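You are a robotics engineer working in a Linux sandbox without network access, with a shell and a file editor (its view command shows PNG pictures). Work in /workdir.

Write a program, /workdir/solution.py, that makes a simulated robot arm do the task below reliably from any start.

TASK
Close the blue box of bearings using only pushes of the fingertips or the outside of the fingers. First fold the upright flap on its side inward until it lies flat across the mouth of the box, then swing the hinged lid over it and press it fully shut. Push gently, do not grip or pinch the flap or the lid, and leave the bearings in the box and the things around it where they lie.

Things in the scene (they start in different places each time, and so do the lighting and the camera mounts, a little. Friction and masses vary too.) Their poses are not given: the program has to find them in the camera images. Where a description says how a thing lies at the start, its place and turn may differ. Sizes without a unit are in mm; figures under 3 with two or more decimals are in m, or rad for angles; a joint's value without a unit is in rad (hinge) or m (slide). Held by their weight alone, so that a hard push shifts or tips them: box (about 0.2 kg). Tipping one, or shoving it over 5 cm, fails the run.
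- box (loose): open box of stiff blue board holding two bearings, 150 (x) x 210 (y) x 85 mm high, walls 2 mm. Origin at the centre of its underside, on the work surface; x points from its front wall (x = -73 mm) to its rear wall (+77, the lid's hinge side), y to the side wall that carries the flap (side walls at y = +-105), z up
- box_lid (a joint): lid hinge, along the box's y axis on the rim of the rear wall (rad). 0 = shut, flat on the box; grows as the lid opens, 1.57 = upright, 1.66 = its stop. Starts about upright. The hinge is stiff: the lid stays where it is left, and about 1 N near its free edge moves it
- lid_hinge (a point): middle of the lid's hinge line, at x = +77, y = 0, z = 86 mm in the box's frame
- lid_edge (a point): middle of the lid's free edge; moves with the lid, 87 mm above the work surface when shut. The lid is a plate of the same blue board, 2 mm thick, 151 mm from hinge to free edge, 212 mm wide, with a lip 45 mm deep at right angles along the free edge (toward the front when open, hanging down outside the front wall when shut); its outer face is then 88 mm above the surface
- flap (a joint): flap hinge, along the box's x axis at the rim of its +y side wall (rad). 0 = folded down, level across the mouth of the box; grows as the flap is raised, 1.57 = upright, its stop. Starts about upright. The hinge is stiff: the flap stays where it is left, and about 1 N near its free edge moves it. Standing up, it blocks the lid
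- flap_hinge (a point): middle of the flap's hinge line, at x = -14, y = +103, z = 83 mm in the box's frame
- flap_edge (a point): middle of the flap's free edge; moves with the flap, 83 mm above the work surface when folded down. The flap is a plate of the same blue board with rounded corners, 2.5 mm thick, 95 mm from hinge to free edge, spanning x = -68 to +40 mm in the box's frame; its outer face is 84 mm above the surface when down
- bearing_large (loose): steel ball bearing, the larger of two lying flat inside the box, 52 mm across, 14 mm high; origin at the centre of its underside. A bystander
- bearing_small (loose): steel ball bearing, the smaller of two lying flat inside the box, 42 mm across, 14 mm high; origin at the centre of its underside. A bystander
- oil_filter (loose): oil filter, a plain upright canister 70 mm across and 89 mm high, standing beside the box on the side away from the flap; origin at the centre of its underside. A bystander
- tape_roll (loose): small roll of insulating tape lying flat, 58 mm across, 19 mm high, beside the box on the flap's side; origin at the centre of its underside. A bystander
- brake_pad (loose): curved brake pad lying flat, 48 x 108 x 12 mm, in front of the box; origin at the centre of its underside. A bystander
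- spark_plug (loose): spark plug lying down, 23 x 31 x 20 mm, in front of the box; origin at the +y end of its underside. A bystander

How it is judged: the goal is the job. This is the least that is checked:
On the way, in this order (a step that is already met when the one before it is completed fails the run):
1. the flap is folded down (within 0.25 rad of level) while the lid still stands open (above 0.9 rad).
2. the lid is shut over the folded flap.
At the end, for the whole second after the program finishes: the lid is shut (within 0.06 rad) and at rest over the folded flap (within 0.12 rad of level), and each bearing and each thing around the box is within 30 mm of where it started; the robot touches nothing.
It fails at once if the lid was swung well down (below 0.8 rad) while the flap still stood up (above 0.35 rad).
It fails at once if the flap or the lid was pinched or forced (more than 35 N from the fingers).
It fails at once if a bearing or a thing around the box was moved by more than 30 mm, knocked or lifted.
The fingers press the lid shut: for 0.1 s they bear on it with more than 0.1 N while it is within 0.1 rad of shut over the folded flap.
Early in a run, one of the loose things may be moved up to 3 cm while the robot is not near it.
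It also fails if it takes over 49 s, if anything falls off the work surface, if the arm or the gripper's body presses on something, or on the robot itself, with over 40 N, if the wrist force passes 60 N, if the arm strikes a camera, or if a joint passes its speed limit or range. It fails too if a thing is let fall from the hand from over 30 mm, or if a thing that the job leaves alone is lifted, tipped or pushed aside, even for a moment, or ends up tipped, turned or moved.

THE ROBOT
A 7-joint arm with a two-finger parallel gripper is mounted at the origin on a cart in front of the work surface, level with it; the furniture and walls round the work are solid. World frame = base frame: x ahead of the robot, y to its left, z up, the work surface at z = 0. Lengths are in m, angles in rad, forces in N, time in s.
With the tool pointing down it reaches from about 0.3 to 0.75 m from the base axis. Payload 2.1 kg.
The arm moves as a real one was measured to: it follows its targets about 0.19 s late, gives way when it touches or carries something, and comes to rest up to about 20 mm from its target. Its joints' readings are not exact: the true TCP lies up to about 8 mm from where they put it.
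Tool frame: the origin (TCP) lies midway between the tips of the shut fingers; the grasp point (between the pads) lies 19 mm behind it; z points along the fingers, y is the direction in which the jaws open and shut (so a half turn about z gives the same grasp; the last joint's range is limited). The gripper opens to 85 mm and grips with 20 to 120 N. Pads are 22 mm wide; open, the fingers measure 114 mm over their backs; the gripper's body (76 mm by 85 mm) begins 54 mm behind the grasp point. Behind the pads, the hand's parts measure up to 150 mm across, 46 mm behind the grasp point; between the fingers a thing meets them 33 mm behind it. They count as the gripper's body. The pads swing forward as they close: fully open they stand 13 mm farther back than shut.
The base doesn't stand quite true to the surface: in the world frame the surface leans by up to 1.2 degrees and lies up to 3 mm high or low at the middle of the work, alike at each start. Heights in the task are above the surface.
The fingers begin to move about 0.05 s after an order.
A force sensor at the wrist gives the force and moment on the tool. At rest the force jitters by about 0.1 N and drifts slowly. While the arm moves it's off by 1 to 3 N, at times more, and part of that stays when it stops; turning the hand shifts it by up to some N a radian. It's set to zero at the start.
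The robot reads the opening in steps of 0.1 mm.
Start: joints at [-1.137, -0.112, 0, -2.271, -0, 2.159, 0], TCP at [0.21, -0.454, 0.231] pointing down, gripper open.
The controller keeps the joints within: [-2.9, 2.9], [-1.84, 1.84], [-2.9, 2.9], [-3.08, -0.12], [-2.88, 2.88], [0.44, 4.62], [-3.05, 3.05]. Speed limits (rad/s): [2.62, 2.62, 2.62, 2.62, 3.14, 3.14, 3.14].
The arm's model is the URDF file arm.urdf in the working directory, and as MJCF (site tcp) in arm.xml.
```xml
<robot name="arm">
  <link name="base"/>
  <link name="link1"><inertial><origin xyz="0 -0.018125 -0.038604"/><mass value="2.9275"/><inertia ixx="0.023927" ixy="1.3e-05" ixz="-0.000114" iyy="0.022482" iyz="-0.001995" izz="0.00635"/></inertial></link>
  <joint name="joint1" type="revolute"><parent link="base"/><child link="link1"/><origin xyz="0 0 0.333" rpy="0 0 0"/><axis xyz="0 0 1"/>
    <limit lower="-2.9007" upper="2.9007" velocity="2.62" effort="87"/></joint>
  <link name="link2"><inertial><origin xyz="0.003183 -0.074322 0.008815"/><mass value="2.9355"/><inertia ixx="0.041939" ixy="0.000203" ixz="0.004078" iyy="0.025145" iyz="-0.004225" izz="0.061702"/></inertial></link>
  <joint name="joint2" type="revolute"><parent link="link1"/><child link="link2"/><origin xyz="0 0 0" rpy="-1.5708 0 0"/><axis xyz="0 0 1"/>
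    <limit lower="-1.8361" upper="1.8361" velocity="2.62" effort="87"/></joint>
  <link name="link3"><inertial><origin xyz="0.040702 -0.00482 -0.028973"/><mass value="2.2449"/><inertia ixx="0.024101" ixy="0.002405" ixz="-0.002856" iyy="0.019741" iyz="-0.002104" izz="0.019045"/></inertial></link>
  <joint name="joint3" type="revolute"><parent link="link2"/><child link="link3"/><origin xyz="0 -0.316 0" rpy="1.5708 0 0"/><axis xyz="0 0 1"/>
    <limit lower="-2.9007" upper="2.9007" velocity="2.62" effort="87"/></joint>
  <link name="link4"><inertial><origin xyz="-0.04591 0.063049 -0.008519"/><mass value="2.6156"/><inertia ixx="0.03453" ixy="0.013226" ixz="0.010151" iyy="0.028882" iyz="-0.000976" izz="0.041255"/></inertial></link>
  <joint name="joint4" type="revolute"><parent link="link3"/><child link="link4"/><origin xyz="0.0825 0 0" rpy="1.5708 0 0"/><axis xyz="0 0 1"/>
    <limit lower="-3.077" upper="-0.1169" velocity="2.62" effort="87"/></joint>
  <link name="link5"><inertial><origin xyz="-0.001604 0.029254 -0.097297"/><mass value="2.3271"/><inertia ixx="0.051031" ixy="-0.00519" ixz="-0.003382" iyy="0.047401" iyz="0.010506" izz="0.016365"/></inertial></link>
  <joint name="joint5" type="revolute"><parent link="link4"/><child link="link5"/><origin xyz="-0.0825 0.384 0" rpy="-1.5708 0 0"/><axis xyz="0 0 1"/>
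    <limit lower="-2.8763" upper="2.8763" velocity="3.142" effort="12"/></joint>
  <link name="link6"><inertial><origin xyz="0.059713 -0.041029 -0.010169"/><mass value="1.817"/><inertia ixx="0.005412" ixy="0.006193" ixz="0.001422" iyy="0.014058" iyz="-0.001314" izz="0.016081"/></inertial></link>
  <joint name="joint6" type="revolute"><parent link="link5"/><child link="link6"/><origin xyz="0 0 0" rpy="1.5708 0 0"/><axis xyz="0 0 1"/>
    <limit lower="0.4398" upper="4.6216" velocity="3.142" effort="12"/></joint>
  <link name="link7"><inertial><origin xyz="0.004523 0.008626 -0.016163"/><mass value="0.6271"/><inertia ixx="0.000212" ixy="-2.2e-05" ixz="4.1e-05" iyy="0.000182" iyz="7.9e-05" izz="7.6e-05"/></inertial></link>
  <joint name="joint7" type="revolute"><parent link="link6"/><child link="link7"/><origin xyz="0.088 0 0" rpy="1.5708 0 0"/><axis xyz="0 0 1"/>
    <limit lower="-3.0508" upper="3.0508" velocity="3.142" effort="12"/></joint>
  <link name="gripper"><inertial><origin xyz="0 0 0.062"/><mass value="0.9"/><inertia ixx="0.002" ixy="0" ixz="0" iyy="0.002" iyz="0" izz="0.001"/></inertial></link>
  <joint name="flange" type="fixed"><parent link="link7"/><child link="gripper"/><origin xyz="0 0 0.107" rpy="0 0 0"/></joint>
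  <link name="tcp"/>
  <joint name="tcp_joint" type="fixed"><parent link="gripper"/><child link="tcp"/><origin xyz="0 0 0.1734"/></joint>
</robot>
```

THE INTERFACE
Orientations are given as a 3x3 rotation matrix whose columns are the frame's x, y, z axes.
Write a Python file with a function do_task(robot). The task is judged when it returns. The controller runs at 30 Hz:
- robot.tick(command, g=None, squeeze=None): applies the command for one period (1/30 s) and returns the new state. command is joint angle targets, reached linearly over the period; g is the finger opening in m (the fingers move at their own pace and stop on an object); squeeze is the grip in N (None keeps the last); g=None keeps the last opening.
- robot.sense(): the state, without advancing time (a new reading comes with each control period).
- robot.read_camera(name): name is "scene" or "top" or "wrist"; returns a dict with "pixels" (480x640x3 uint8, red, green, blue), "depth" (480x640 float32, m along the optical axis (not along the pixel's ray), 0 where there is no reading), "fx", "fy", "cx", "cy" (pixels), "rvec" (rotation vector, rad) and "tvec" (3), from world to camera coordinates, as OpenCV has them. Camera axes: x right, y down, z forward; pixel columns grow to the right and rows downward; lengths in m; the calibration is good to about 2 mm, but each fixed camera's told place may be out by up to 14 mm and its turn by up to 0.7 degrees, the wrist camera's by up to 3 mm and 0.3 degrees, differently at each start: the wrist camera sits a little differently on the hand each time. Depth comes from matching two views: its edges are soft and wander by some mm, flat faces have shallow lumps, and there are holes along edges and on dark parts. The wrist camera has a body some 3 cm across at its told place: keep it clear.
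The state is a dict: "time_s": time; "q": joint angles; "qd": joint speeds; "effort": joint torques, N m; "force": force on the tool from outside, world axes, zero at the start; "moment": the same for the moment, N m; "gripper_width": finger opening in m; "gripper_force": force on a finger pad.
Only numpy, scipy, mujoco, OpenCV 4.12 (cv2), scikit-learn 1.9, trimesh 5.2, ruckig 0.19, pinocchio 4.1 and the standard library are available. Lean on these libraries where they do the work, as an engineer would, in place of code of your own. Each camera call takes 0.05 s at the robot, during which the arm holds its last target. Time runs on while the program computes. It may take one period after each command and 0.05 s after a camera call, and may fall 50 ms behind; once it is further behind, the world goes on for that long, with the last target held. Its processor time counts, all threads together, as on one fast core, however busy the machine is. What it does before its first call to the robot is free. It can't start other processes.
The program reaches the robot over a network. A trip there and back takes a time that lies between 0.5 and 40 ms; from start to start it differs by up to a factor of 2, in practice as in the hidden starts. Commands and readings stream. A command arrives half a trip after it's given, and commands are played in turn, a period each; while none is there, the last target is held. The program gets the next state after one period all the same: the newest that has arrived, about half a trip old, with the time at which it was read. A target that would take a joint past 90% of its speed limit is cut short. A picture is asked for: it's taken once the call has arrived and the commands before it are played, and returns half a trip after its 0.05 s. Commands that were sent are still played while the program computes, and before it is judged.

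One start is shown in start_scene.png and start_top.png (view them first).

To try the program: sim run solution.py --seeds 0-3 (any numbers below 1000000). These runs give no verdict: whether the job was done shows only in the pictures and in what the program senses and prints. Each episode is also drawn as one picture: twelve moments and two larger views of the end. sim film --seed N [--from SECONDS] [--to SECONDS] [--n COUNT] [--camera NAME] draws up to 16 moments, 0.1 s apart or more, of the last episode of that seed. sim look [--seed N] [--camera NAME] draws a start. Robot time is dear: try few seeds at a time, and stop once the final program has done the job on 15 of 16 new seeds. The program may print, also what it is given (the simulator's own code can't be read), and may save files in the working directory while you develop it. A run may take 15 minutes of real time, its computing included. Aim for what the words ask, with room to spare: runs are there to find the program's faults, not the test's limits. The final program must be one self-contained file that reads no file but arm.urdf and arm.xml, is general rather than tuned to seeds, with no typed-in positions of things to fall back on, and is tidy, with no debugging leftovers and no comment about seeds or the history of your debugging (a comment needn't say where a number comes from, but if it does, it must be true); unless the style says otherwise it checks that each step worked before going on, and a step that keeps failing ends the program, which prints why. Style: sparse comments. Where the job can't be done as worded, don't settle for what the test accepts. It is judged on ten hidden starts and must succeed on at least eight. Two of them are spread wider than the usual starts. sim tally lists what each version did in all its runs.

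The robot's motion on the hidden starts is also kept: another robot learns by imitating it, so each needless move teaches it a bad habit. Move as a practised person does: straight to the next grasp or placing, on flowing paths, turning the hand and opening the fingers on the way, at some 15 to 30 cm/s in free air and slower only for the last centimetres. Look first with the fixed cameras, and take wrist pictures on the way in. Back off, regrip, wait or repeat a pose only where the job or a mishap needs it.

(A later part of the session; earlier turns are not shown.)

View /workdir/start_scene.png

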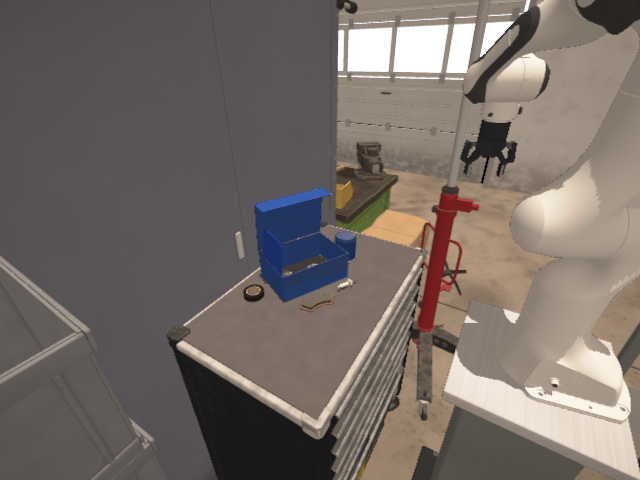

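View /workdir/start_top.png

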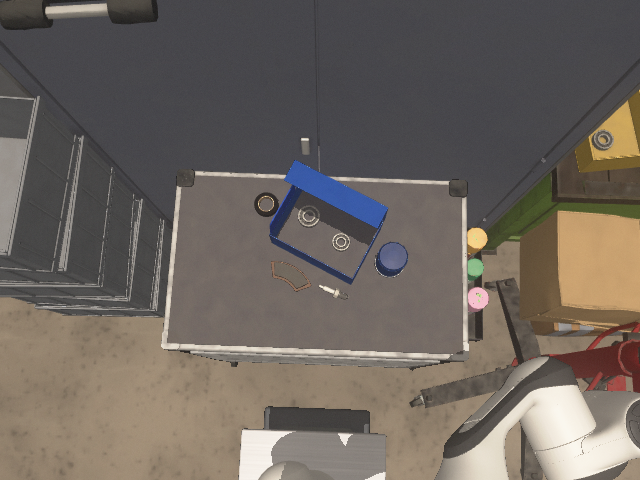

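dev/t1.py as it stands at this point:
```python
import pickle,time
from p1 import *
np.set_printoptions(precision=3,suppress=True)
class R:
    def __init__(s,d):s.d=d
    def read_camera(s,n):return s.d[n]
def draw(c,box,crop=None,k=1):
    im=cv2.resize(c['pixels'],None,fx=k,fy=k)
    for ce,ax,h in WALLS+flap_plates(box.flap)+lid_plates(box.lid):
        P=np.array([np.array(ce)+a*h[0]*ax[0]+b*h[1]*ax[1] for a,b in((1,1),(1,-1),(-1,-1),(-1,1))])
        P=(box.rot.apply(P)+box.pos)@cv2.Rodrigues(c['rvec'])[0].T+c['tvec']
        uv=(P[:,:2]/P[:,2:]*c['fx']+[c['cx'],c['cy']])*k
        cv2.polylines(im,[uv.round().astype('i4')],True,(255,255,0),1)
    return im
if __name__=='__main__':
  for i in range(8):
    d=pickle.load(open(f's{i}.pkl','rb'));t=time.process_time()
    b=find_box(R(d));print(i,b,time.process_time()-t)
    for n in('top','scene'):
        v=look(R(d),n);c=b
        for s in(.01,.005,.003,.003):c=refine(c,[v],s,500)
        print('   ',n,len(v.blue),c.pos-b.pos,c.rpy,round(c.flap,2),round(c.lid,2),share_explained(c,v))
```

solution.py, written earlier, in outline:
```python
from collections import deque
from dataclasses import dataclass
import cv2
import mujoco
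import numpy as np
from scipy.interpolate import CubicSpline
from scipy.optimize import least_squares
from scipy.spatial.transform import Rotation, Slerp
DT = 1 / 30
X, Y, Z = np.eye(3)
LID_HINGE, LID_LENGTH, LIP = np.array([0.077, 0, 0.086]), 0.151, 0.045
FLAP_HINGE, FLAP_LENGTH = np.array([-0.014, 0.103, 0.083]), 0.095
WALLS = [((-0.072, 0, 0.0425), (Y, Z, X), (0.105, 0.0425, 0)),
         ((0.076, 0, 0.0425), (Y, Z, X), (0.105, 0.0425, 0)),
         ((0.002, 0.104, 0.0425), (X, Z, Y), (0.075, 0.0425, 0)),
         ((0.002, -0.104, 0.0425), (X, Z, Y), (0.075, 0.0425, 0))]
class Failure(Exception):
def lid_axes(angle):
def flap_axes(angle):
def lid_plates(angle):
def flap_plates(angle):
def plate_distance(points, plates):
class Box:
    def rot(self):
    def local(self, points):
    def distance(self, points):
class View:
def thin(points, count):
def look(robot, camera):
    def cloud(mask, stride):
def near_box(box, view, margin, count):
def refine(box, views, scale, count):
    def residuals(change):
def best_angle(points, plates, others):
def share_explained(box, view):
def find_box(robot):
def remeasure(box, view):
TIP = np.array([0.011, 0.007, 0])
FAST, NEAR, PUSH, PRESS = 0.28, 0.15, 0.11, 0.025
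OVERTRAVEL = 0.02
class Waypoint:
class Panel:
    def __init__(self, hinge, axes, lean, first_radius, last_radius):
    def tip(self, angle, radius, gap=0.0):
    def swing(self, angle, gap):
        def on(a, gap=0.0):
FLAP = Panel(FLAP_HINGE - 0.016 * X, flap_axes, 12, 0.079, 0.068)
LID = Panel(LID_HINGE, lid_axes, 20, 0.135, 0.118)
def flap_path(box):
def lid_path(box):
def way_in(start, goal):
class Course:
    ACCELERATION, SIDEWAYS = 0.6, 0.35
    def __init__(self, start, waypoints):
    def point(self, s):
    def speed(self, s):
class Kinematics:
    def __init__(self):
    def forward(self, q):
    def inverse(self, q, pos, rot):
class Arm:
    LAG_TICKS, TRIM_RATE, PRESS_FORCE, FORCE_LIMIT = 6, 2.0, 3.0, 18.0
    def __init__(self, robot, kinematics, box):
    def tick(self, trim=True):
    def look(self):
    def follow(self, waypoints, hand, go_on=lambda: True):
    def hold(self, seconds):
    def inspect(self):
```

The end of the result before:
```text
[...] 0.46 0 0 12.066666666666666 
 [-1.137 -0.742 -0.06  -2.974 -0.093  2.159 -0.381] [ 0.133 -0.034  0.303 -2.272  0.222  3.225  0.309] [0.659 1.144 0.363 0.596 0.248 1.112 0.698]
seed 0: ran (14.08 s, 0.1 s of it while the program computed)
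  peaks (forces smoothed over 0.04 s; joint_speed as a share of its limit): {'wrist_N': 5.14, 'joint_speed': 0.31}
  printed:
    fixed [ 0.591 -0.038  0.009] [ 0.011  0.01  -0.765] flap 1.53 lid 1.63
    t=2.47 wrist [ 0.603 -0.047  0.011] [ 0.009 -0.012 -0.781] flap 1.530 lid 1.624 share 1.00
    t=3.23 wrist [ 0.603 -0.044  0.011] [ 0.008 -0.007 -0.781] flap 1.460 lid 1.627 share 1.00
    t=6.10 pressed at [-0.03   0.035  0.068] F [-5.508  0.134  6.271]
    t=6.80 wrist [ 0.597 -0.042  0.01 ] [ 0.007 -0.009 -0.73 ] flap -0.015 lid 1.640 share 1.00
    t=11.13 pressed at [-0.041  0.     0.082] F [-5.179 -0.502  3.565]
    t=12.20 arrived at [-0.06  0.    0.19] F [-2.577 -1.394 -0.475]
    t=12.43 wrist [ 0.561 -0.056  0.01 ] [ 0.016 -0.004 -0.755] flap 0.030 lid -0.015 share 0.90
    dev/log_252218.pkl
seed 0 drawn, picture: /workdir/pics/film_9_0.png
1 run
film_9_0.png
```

View /workdir/pics/film_9_0.png

```bash
cd /workdir; cat > dev/an.py <<'E'
import sys,os,pickle;sys.path.insert(0,'/workdir');sys.path.insert(0,'/workdir/dev');os.chdir('/workdir')
from solution import *
from t1 import draw
np.set_printoptions(precision=1,suppress=True,linewidth=200,floatmode='fixed')
log,pics=pickle.load(open(sys.argv[1],'rb'));K=Kinematics()
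t0,t1,st=map(float,sys.argv[2:5])
T=np.array([l[0]['time_s'] for l in log])
for i,(s,c,q,p,b) in enumerate(log):
    if i%int(st) or not t0<s['time_s']<t1:continue
    B=Box(b[:3],b[3:6],b[6],b[7]);m=B.local(K.forward(s['q'])[0]);r=B.local(K.forward(log[max(i-6,0)][2])[0])
    print('%.2f'%s['time_s'],'ref',p*1e3,'meas',m*1e3,'err',(m-r)*1e3,'trim',(K.forward(c)[0]-K.forward(q)[0])@B.rot.as_matrix()*1e3,'F',s['force']@B.rot.as_matrix())
ims=[]
for n,t,c in pics:
    if n=='wrist':
        b=log[min(np.searchsorted(T,t)+8,len(log)-1)][4];ims.append(draw(c,Box(b[:3],b[3:6],b[6],b[7])))
ims+=[pics[-1][2]['pixels'],pics[-2][2]['pixels']]
while len(ims)%3:ims.append(ims[0]*0)
cv2.imwrite('dev/a.png',np.vstack([np.hstack(ims[i:i+3]) for i in range(0,len(ims),3)])[...,::-1])
E
python dev/an.py dev/log_252218.pkl 0 14 3
```

View /workdir/dev/a.png

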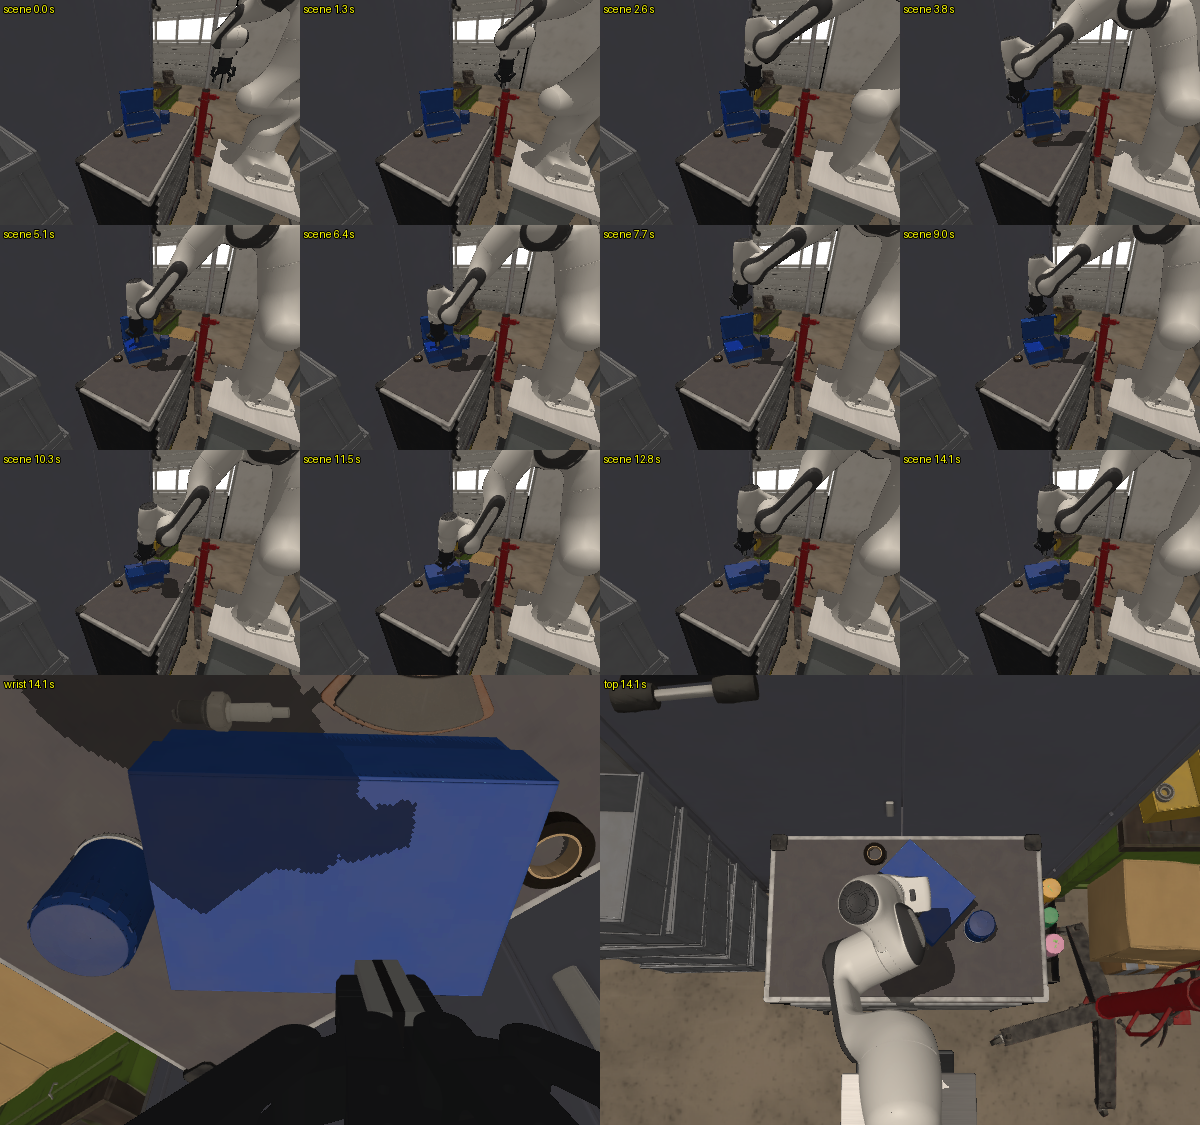

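```text
0.26 ref [  10.5 -560.7  225.7] meas [  10.7 -561.3  225.6] err [ 0.2 -0.7 -0.1] trim [0.0 0.0 0.0] F [-0.1  0.1 -0.1]
0.36 ref [   8.7 -555.0  226.1] meas [  10.7 -561.3  225.5] err [ 0.2 -0.6 -0.1] trim [0.0 0.0 0.0] F [ 0.1 -0.1  0.3]
0.46 ref [   5.1 -543.5  226.9] meas [  10.2 -560.8  224.6] err [-0.3 -0.2 -1.0] trim [ 0.0 -0.0  0.1] F [ 0.1 -0.4  0.3]
0.56 ref [  -0.4 -526.4  228.2] meas [   9.6 -557.6  222.8] err [ 0.9 -2.7 -3.3] trim [0.0 0.2 0.4] F [-0.8 -0.8 -0.4]
0.66 ref [  -7.6 -503.6  229.9] meas [   8.6 -548.9  220.4] err [ 3.6 -5.3 -6.6] trim [-0.4  0.8  1.1] F [-0.4 -1.3 -0.1]
0.76 ref [ -15.9 -476.9  231.9] meas [   6.4 -532.7  219.3] err [ 6.7 -6.2 -9.0] trim [-1.6  1.6  2.2] F [-0.3 -3.5  0.7]
0.86 ref [ -24.1 -450.2  233.8] meas [   2.2 -508.3  220.5] err [ 9.7 -4.7 -9.4] trim [-3.5  2.2  3.2] F [ 1.8 -1.7 -0.4]
0.96 ref [ -32.0 -423.5  235.7] meas [  -4.7 -478.8  224.1] err [11.3 -1.8 -7.8] trim [-5.8  2.1  4.0] F [ 0.0 -2.1 -0.5]
1.06 ref [ -39.8 -396.6  237.5] meas [ -14.3 -448.1  228.9] err [ 9.8  2.1 -4.9] trim [-8.1  1.1  4.2] F [-0.9  0.5 -0.2]
1.16 ref [ -47.2 -369.7  239.2] meas [ -26.1 -419.0  233.6] err [ 5.9  4.5 -2.1] trim [-10.2  -0.6   1.1] F [-0.2  0.6 -0.2]
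1.26 ref [ -54.2 -342.6  240.9] meas [ -38.7 -392.1  237.0] err [ 1.0  4.5 -0.5] trim [-11.2  -2.7  -1.7] F [-1.4 -0.6 -0.1]
1.36 ref [ -60.7 -315.4  242.4] meas [ -50.5 -366.8  237.8] err [-3.4  2.8 -1.4] trim [-10.8  -4.7  -3.0] F [-2.6  1.0 -1.4]
1.46 ref [ -66.7 -288.1  243.8] meas [ -60.4 -342.4  237.1] err [-6.3  0.2 -3.8] trim [-9.4 -6.0 -2.8] F [-1.1 -1.0 -1.5]
1.56 ref [ -72.1 -260.6  245.0] meas [ -68.0 -317.8  236.6] err [-7.3 -2.4 -5.8] trim [-7.6 -6.7 -1.9] F [-2.5 -1.2 -0.6]
1.66 ref [ -76.7 -233.0  246.0] meas [ -73.6 -292.5  237.4] err [-6.9 -4.4 -6.4] trim [-5.8 -6.6 -0.5] F [-0.9 -0.9 -0.1]
1.76 ref [ -80.4 -205.3  246.9] meas [ -78.0 -266.3  239.4] err [-5.9 -5.7 -5.6] trim [-4.2 -6.0  1.1] F [-2.1 -1.2 -1.9]
1.86 ref [ -83.0 -177.4  247.4] meas [ -82.0 -239.3  241.4] err [-5.3 -6.2 -4.6] trim [-3.0 -5.1  2.5] F [ 0.5 -1.4 -1.4]
1.96 ref [ -84.5 -149.5  247.7] meas [ -87.3 -212.4  242.8] err [-7.0 -7.0 -4.1] trim [-1.9 -3.9  3.7] F [-0.1 -1.7 -1.6]
2.06 ref [ -84.5 -121.5  247.6] meas [ -92.5 -185.0  245.2] err [-9.5 -7.6 -2.2] trim [-0.5 -2.3  4.7] F [-2.0 -1.4 -1.2]
2.16 ref [-82.8 -93.5 247.1] meas [ -95.3 -158.2  248.6] err [-10.9  -8.7   0.9] trim [ 1.4 -0.4  4.9] F [-3.2 -2.5 -1.9]
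2.26 ref [-79.2 -65.8 246.1] meas [ -95.4 -131.3  251.8] err [-10.9  -9.8   4.3] trim [3.6 1.7 4.1] F [-2.3 -1.2 -0.3]
2.36 ref [-73.4 -38.5 244.6] meas [ -92.8 -103.8  253.8] err [-10.0 -10.3   6.7] trim [5.7 3.8 2.1] F [-3.2 -2.3 -1.7]
2.53 ref [-66.0 -13.4 242.6] meas [-83.4 -56.8 251.4] err [-4.2  9.0  5.3] trim [7.3 2.9 0.0] F [-3.9 -2.6 -0.7]
2.63 ref [-58.1   9.2 240.0] meas [-76.3 -37.9 246.1] err [-2.9  0.6  1.5] trim [ 8.4  1.3 -1.3] F [-2.2 -2.5 -1.7]
2.73 ref [-50.4  29.6 236.9] meas [-77.4 -22.1 240.7] err [-1.5 -5.8 -0.7] trim [ 9.1  1.5 -2.4] F [-2.2 -1.3 -3.0]
2.83 ref [-43.3  48.2 233.2] meas [-68.0  -1.4 237.2] err [ 0.5 -7.9 -1.6] trim [ 9.5  2.4 -3.0] F [-2.6 -1.6 -1.4]
2.93 ref [-37.3  65.2 228.8] meas [-57.0  20.4 233.9] err [ 1.8 -7.2 -2.0] trim [ 9.3  3.5 -3.5] F [-2.4 -1.8 -1.1]
3.03 ref [-32.7  80.8 223.6] meas [-46.2  42.0 229.5] err [ 1.8 -5.2 -3.2] trim [ 8.8  4.5 -3.8] F [-0.8 -2.3  0.3]
3.13 ref [-30.0  94.9 217.6] meas [-37.6  61.5 223.4] err [ 2.0 -3.3 -5.1] trim [ 8.3  5.1 -3.7] F [-2.0 -2.0 -1.5]
3.30 ref [-29.1 107.9 210.2] meas [-29.1  88.9 211.6] err [  4.6   8.3 -11.9] trim [ 7.4  4.0 -2.1] F [-1.2 -1.5 -1.9]
3.40 ref [-29.5 117.5 201.5] meas [-27.2 100.0 205.3] err [  3.2   5.2 -12.2] trim [6.5 2.6 0.3] F [-1.7 -2.6 -1.2]
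3.50 ref [-30.0 123.3 191.9] meas [-25.5 106.7 200.8] err [ 2.8  1.5 -9.9] trim [5.9 1.9 2.6] F [-1.6 -1.4 -2.1]
3.60 ref [-30.2 126.1 180.4] meas [-26.2 114.7 195.6] err [ 2.3 -0.2 -6.5] trim [5.4 1.9 4.2] F [-2.4 -2.2 -2.2]
3.70 ref [-30.1 125.4 170.1] meas [-28.1 120.1 188.7] err [ 1.1 -1.2 -3.7] trim [5.1 2.2 5.2] F [-1.8 -2.1 -1.0]
3.80 ref [-30.0 122.2 163.6] meas [-30.3 122.0 179.8] err [-0.6 -3.0 -0.9] trim [5.0 2.7 5.7] F [-1.6 -1.7 -1.1]
3.90 ref [-30.0 117.0 160.3] meas [-31.3 121.3 170.7] err [-1.4 -3.6  0.5] trim [5.3 3.5 5.8] F [-1.8 -2.2 -2.8]
4.00 ref [-30.0 107.3 159.4] meas [-29.5 120.6 164.4] err [ 0.5 -1.4  0.8] trim [5.5 4.2 5.7] F [-2.9 -2.0 -2.2]
4.10 ref [-30.0  96.3 159.7] meas [-26.1 118.4 160.6] err [3.8 1.5 0.3] trim [5.3 4.3 5.6] F [-1.8 -2.2 -1.4]
4.20 ref [-30.0  86.1 158.2] meas [-22.3 113.7 157.2] err [ 7.7  6.5 -2.1] trim [4.2 3.7 5.6] F [-0.9 -1.7 -1.1]
4.30 ref [-30.0  76.1 153.5] meas [-19.7 106.2 154.2] err [10.3  9.9 -5.5] trim [2.4 2.1 6.0] F [-1.4 -1.4 -1.0]
4.40 ref [-30.0  66.8 147.8] meas [-19.4  97.3 152.1] err [10.6 11.3 -6.1] trim [ 0.1 -0.1  7.0] F [-2.1 -1.5 -1.2]
4.50 ref [-30.0  58.2 140.9] meas [-20.5  86.7 149.4] err [ 9.5 10.6 -4.2] trim [-2.1 -2.3  7.8] F [-1.3 -1.2 -2.0]
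4.60 ref [-30.0  50.9 132.7] meas [-22.9  75.3 145.4] err [ 7.1  8.5 -2.4] trim [-4.1 -4.3  8.4] F [-1.5 -0.9 -1.4]
4.70 ref [-30.0  44.9 123.5] meas [-25.7  63.8 139.9] err [ 4.3  5.6 -1.0] trim [-5.4 -5.8  8.7] F [-1.1 -2.6 -1.1]
4.80 ref [-30.0  40.7 113.4] meas [-28.5  53.5 132.9] err [1.5 2.6 0.2] trim [-6.2 -6.6  9.0] F [-1.5 -2.4 -1.8]
4.90 ref [-30.0  37.6 102.8] meas [-31.0  45.0 124.5] err [-1.0  0.1  1.0] trim [-6.3 -6.8  9.0] F [-0.8 -2.1 -0.8]
5.00 ref [-30.0  35.6  96.1] meas [-33.5  38.4 115.6] err [-3.5 -2.2  2.2] trim [-6.0 -6.6  8.9] F [-0.7 -1.8 -1.4]
5.10 ref [-30.0  34.9  92.9] meas [-35.9  33.1 107.9] err [-5.9 -4.5  5.0] trim [-5.1 -5.9  8.4] F [-2.4 -2.7 -2.5]
5.20 ref [-30.0  34.6  90.4] meas [-37.5  29.9 102.2] err [-7.5 -5.6  6.2] trim [-4.7 -5.6  8.1] F [-1.4 -2.8 -2.2]
5.30 ref [-30.0  34.4  87.9] meas [-37.8  29.0  98.7] err [-7.8 -6.0  5.8] trim [-4.7 -5.6  8.2] F [-1.4 -2.1 -1.7]
5.40 ref [-30.0  34.3  85.4] meas [-37.7  28.6  96.2] err [-7.7 -6.0  5.8] trim [-4.7 -5.5  8.2] F [-2.5 -2.3 -1.8]
5.50 ref [-30.0  34.3  82.9] meas [-37.7  28.6  94.0] err [-7.7 -5.9  6.1] trim [-4.7 -5.5  8.3] F [-2.1 -2.9 -1.3]
5.60 ref [-30.0  34.3  80.4] meas [-37.7  28.5  91.9] err [-7.7 -5.8  6.5] trim [-4.7 -5.5  8.3] F [-2.0 -2.6 -1.0]
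5.70 ref [-30.0  34.4  77.9] meas [-37.7  28.5  89.6] err [-7.7 -5.8  6.7] trim [-4.7 -5.4  8.4] F [-2.1 -2.6 -1.0]
5.80 ref [-30.0  34.5  75.4] meas [-37.7  28.4  87.2] err [-7.7 -5.9  6.8] trim [-4.7 -5.4  8.4] F [-1.9 -2.3 -1.1]
5.90 ref [-30.0  34.7  72.9] meas [-37.6  28.4  84.7] err [-7.6 -6.0  6.8] trim [-4.7 -5.4  8.5] F [-1.6 -2.8 -0.8]
6.00 ref [-30.0  34.8  70.4] meas [-37.6  28.4  82.2] err [-7.6 -6.1  6.8] trim [-4.6 -5.3  8.5] F [-1.8 -1.9 -0.8]
6.10 ref [-30.0  35.0  67.9] meas [-37.6  28.6  80.0] err [-7.6 -6.1  7.1] trim [-4.6 -5.3  8.6] F [-4.0 -3.7  6.3]
6.20 ref [-30.6  34.8  71.9] meas [-37.0  29.1  80.3] err [-7.0 -5.7  9.9] trim [-3.7 -4.6  7.4] F [-3.1 -3.1  2.3]
6.30 ref [-32.0  34.5  81.8] meas [-36.9  29.0  80.3] err [-6.9 -5.9 12.4] trim [-2.3 -3.5  5.1] F [-3.3 -3.1  2.0]
6.40 ref [-34.0  33.8  97.6] meas [-36.8  29.1  80.4] err [-6.3 -5.7  8.5] trim [-1.1 -2.3  2.6] F [-3.1 -2.6  0.4]
6.50 ref [-36.0  32.3 119.5] meas [-35.8  29.2  81.9] err [-3.8 -5.3  0.1] trim [-0.2 -1.0  1.3] F [-2.4 -2.8 -2.7]
6.60 ref [-36.4  29.3 146.1] meas [-32.7  30.9  89.2] err [ 1.3 -2.8 -8.5] trim [-0.0  0.0  1.8] F [-1.5 -3.5 -3.6]
6.70 ref [-34.0  25.0 170.0] meas [-28.5  36.1 106.0] err [  7.5   3.7 -13.5] trim [-0.7 -0.1  3.7] F [ 0.2 -0.9 -2.1]
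6.87 ref [-28.5  19.1 192.9] meas [-27.7  39.8 147.1] err [ 8.7 10.5  1.1] trim [-2.5 -1.8  3.9] F [-1.6 -1.3  0.0]
6.97 ref [-20.1  12.6 214.2] meas [-27.1  35.3 169.5] err [ 6.9 10.3 -0.5] trim [-4.2 -4.0  3.5] F [-2.0 -1.9 -2.1]
7.07 ref [ -9.5   6.8 232.0] meas [-15.1  30.1 191.1] err [ 5.3  7.5 -2.4] trim [-6.0 -5.6  3.3] F [-2.0 -2.0 -1.7]
7.17 ref [  2.3   2.4 245.8] meas [-10.9  19.6 210.4] err [ 1.4  4.0 -4.5] trim [-7.2 -6.7  3.7] F [-2.6 -0.7 -0.5]
7.27 ref [ 14.9  -0.2 255.8] meas [ -5.3   8.9 227.6] err [-1.6  0.1 -4.9] trim [-7.6 -7.1  4.7] F [-3.0 -2.2 -2.6]
7.37 ref [ 29.3  -1.3 263.0] meas [  2.0  -0.5 242.5] err [-3.3 -3.8 -3.5] trim [-7.5 -6.7  5.8] F [-1.7 -2.2 -2.0]
7.47 ref [ 45.9  -1.3 267.6] meas [ 11.3  -7.0 254.8] err [-5.0 -7.0 -1.1] trim [-6.9 -5.4  6.6] F [-3.1 -2.7 -2.1]
7.57 ref [ 63.6  -0.6 268.9] meas [ 22.2 -10.4 264.9] err [-7.8 -9.1  1.8] trim [-6.0 -3.7  6.9] F [-2.2 -2.2 -3.0]
7.67 ref [ 79.8   0.0 267.1] meas [ 35.2 -11.4 272.8] err [-10.9 -10.1   5.2] trim [-4.3 -1.6  6.2] F [-3.1 -3.2 -2.9]
7.77 ref [ 93.3   0.2 262.7] meas [ 51.0 -10.3 276.6] err [-12.7  -9.6   7.6] trim [-2.1  0.4  4.7] F [-2.8 -2.7 -1.5]
7.87 ref [103.4   0.1 256.3] meas [ 68.0  -8.1 274.8] err [-11.8  -8.1   7.7] trim [0.3 2.2 2.7] F [-1.7 -2.1 -1.0]
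7.97 ref [109.6   0.0 248.7] meas [ 84.0  -6.2 267.5] err [-9.4 -6.4  4.8] trim [2.5 3.5 0.8] F [-1.8 -2.3 -1.8]
8.07 ref [112.6  -0.0 239.5] meas [ 97.0  -5.2 256.6] err [-6.4 -5.3  0.2] trim [ 4.3  4.5 -0.2] F [-2.5 -1.9 -2.3]
8.17 ref [112.2  -0.0 229.5] meas [105.9  -4.7 244.3] err [-3.7 -4.7 -4.3] trim [ 5.6  5.4 -0.1] F [-2.0 -3.1 -2.2]
8.27 ref [109.1  -0.0 222.0] meas [110.8  -3.5 232.4] err [-1.8 -3.4 -7.1] trim [6.3 6.2 0.9] F [-1.1 -2.0 -2.8]
8.37 ref [104.1   0.0 218.0] meas [112.5  -1.0 222.1] err [ 0.3 -0.9 -7.3] trim [6.7 6.7 2.4] F [-1.5 -3.6 -3.2]
8.47 ref [ 95.6   0.0 216.7] meas [112.6   2.2 215.7] err [ 3.5  2.2 -6.2] trim [6.6 6.7 3.9] F [-2.0 -2.9 -2.9]
8.57 ref [ 84.6   0.0 217.7] meas [110.6   5.6 213.1] err [ 6.6  5.6 -4.9] trim [5.7 6.1 5.2] F [-1.3 -2.4 -3.0]
8.67 ref [ 73.7   0.0 219.1] meas [106.2   8.9 211.7] err [10.7  8.8 -5.0] trim [4.0 4.8 6.1] F [-0.3 -3.2 -2.4]
8.77 ref [ 62.7  -0.0 218.8] meas [ 99.2  10.1 212.5] err [14.6 10.1 -5.3] trim [1.4 2.9 6.8] F [ 0.1 -1.6 -3.1]
8.87 ref [ 52.1  -0.0 216.0] meas [ 88.6   9.9 213.8] err [14.9  9.9 -5.3] trim [-1.7  0.8  7.4] F [-1.3 -2.6 -3.7]
8.97 ref [ 41.9   0.0 211.9] meas [ 75.7   8.5 214.8] err [13.0  8.5 -4.0] trim [-4.7 -1.3  7.9] F [-0.7 -3.4 -1.5]
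9.07 ref [ 31.9   0.0 207.4] meas [ 61.7   6.5 214.4] err [ 9.6  6.5 -1.6] trim [-7.3 -3.0  8.1] F [-1.4 -3.0 -1.9]
9.17 ref [ 22.1   0.0 202.4] meas [ 47.6   4.5 212.5] err [5.7 4.5 0.6] trim [-9.0 -4.3  7.9] F [-0.8 -2.1 -2.4]
9.27 ref [ 12.8  -0.0 196.5] meas [ 34.1   2.7 209.0] err [2.2 2.7 1.6] trim [-10.0  -5.2   7.4] F [-0.7 -1.4 -1.7]
9.37 ref [  4.2  -0.0 189.6] meas [ 21.6   1.2 204.3] err [-0.5  1.2  1.9] trim [-10.0  -5.4   7.4] F [-1.4 -1.8 -1.6]
9.47 ref [ -3.8   0.0 182.1] meas [ 10.6  -0.2 198.3] err [-2.2 -0.2  1.9] trim [-9.9 -5.5  6.9] F [-1.1 -2.3 -1.2]
9.57 ref [-11.1   0.0 173.9] meas [  1.0  -1.4 191.3] err [-3.2 -1.4  1.7] trim [-9.5 -5.4  6.5] F [-1.0 -1.9 -1.3]
9.67 ref [-17.7  -0.0 165.1] meas [ -7.4  -2.4 183.4] err [-3.6 -2.4  1.3] trim [-8.9 -5.0  6.2] F [-1.2 -2.4 -0.7]
9.77 ref [-23.6  -0.0 155.8] meas [-14.9  -3.1 174.9] err [-3.8 -3.1  1.0] trim [-8.2 -4.4  6.1] F [-2.2 -1.8 -1.4]
9.87 ref [-28.5  -0.0 145.9] meas [-22.0  -3.6 166.9] err [-4.2 -3.6  1.7] trim [-7.6 -3.6  5.9] F [-1.8 -2.1 -2.1]
9.97 ref [-32.3   0.0 135.6] meas [-28.5  -4.1 159.3] err [-4.9 -4.1  3.5] trim [-6.8 -2.7  5.5] F [-3.0 -2.3 -2.7]
10.07 ref [-35.2   0.0 125.0] meas [-33.9  -4.3 151.2] err [-5.4 -4.3  5.3] trim [-5.9 -1.8  4.8] F [-2.5 -1.6 -2.0]
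10.17 ref [-37.8  -0.0 114.5] meas [-38.3  -4.4 141.8] err [-6.1 -4.4  6.2] trim [-4.9 -0.9  3.7] F [-3.4 -2.1 -1.5]
10.27 ref [-39.5  -0.0 106.9] meas [-41.5  -4.1 131.2] err [-6.3 -4.1  6.2] trim [-3.8  0.0  2.5] F [-3.0 -3.1 -1.9]
10.37 ref [-40.5  -0.0 101.8] meas [-43.5  -3.8 119.9] err [-5.7 -3.8  5.4] trim [-2.7  0.8  1.3] F [-1.9 -3.0 -2.3]
10.47 ref [-40.9  -0.0  98.4] meas [-44.8  -3.5 109.5] err [-5.3 -3.5  2.7] trim [-1.7  1.5  0.3] F [-2.3 -1.5 -1.9]
10.57 ref [-41.2   0.0  95.9] meas [-45.9  -3.4 101.1] err [-5.4 -3.4 -0.6] trim [-1.0  2.0  0.0] F [-2.2 -2.6 -2.0]
10.67 ref [-41.3   0.0  93.4] meas [-46.6  -3.4  95.4] err [-5.7 -3.4 -3.0] trim [-1.1  2.0  0.0] F [-1.7 -2.1 -1.5]
10.77 ref [-41.4   0.0  90.9] meas [-47.0  -3.4  91.9] err [-5.9 -3.4 -4.0] trim [-1.1  2.0  0.0] F [-2.4 -2.5 -1.8]
10.87 ref [-41.5   0.0  88.4] meas [-47.2  -3.5  89.9] err [-5.8 -3.5 -3.5] trim [-1.1  2.0 -0.0] F [-2.2 -2.4 -2.1]
10.97 ref [-41.5   0.0  85.9] meas [-47.3  -3.5  88.3] err [-5.8 -3.5 -2.6] trim [-1.2  2.0 -0.0] F [-2.3 -1.9 -2.1]
11.07 ref [-41.5   0.0  83.4] meas [-47.4  -3.5  86.5] err [-5.9 -3.5 -1.9] trim [-1.2  2.0 -0.0] F [-1.9 -1.8 -2.2]
11.17 ref [-41.4   0.0  81.7] meas [-47.0  -3.2  85.7] err [-5.5 -3.2 -0.2] trim [-1.3  2.0 -0.0] F [-3.7 -3.1  1.3]
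11.27 ref [-41.4   0.0  81.7] meas [-46.7  -3.1  85.7] err [-5.2 -3.1  2.4] trim [-1.3  2.0 -0.0] F [-3.5 -3.1  2.1]
11.37 ref [-41.5   0.0  82.4] meas [-46.7  -3.0  85.8] err [-5.2 -3.0  4.1] trim [-1.3  2.0 -0.0] F [-3.5 -3.1  1.7]
11.47 ref [-42.5   0.0  88.3] meas [-46.6  -3.0  85.8] err [-5.2 -3.0  4.0] trim [-0.1  2.6 -0.8] F [-3.6 -3.0  1.5]
11.57 ref [-44.6   0.0 100.1] meas [-46.5  -2.9  85.9] err [-5.0 -2.9  3.5] trim [ 1.1  3.3 -1.5] F [-3.1 -3.0 -0.2]
11.67 ref [-47.6   0.0 117.9] meas [-45.9  -2.4  86.6] err [-3.3 -2.4 -1.7] trim [ 2.4  3.9 -1.8] F [-2.0 -3.0 -2.6]
11.77 ref [-51.6   0.0 141.3] meas [-44.6   0.6  90.2] err [ 0.0  0.6 -9.9] trim [ 3.0  4.2 -0.6] F [-1.5 -3.1 -3.4]
11.87 ref [-55.2   0.0 162.3] meas [-43.9   4.1 100.7] err [  3.8   4.1 -17.2] trim [2.4 3.7 1.9] F [-2.2 -3.5 -3.8]
11.97 ref [-57.8   0.0 177.4] meas [-43.8   6.7 120.5] err [  7.9   6.7 -20.8] trim [0.7 2.3 5.4] F [-0.8 -2.2 -4.0]
12.07 ref [-59.4   0.0 186.5] meas [-45.3   7.9 145.9] err [ 10.0   7.9 -16.4] trim [-1.8  0.5  9.0] F [-1.0 -1.8 -2.7]
12.17 ref [-60.0   0.0 189.7] meas [-48.5   7.5 170.6] err [ 9.3  7.5 -6.8] trim [-4.2 -1.2 11.4] F [-1.6 -2.4 -2.8]
12.27 ref [-60.0   0.0 190.0] meas [-51.9   6.6 189.6] err [7.5 6.6 3.1] trim [-5.5 -2.2 11.9] F [-2.4 -1.9 -1.5]
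12.43 ref [-60.0   0.0 190.0] meas [-56.7   3.5 201.2] err [ 3.2  3.5 11.5] trim [-5.5 -2.2 11.9] F [-2.4 -2.5 -1.7]
12.53 ref [-60.0   0.0 190.0] meas [-58.5   1.8 199.7] err [1.5 1.8 9.7] trim [-6.0 -2.8  9.7] F [-2.4 -1.4 -2.5]
12.63 ref [-60.0   0.0 190.0] meas [-60.1   0.2 197.3] err [-0.1  0.2  7.3] trim [-6.2 -3.0  8.0] F [-2.2 -2.4 -2.3]
```

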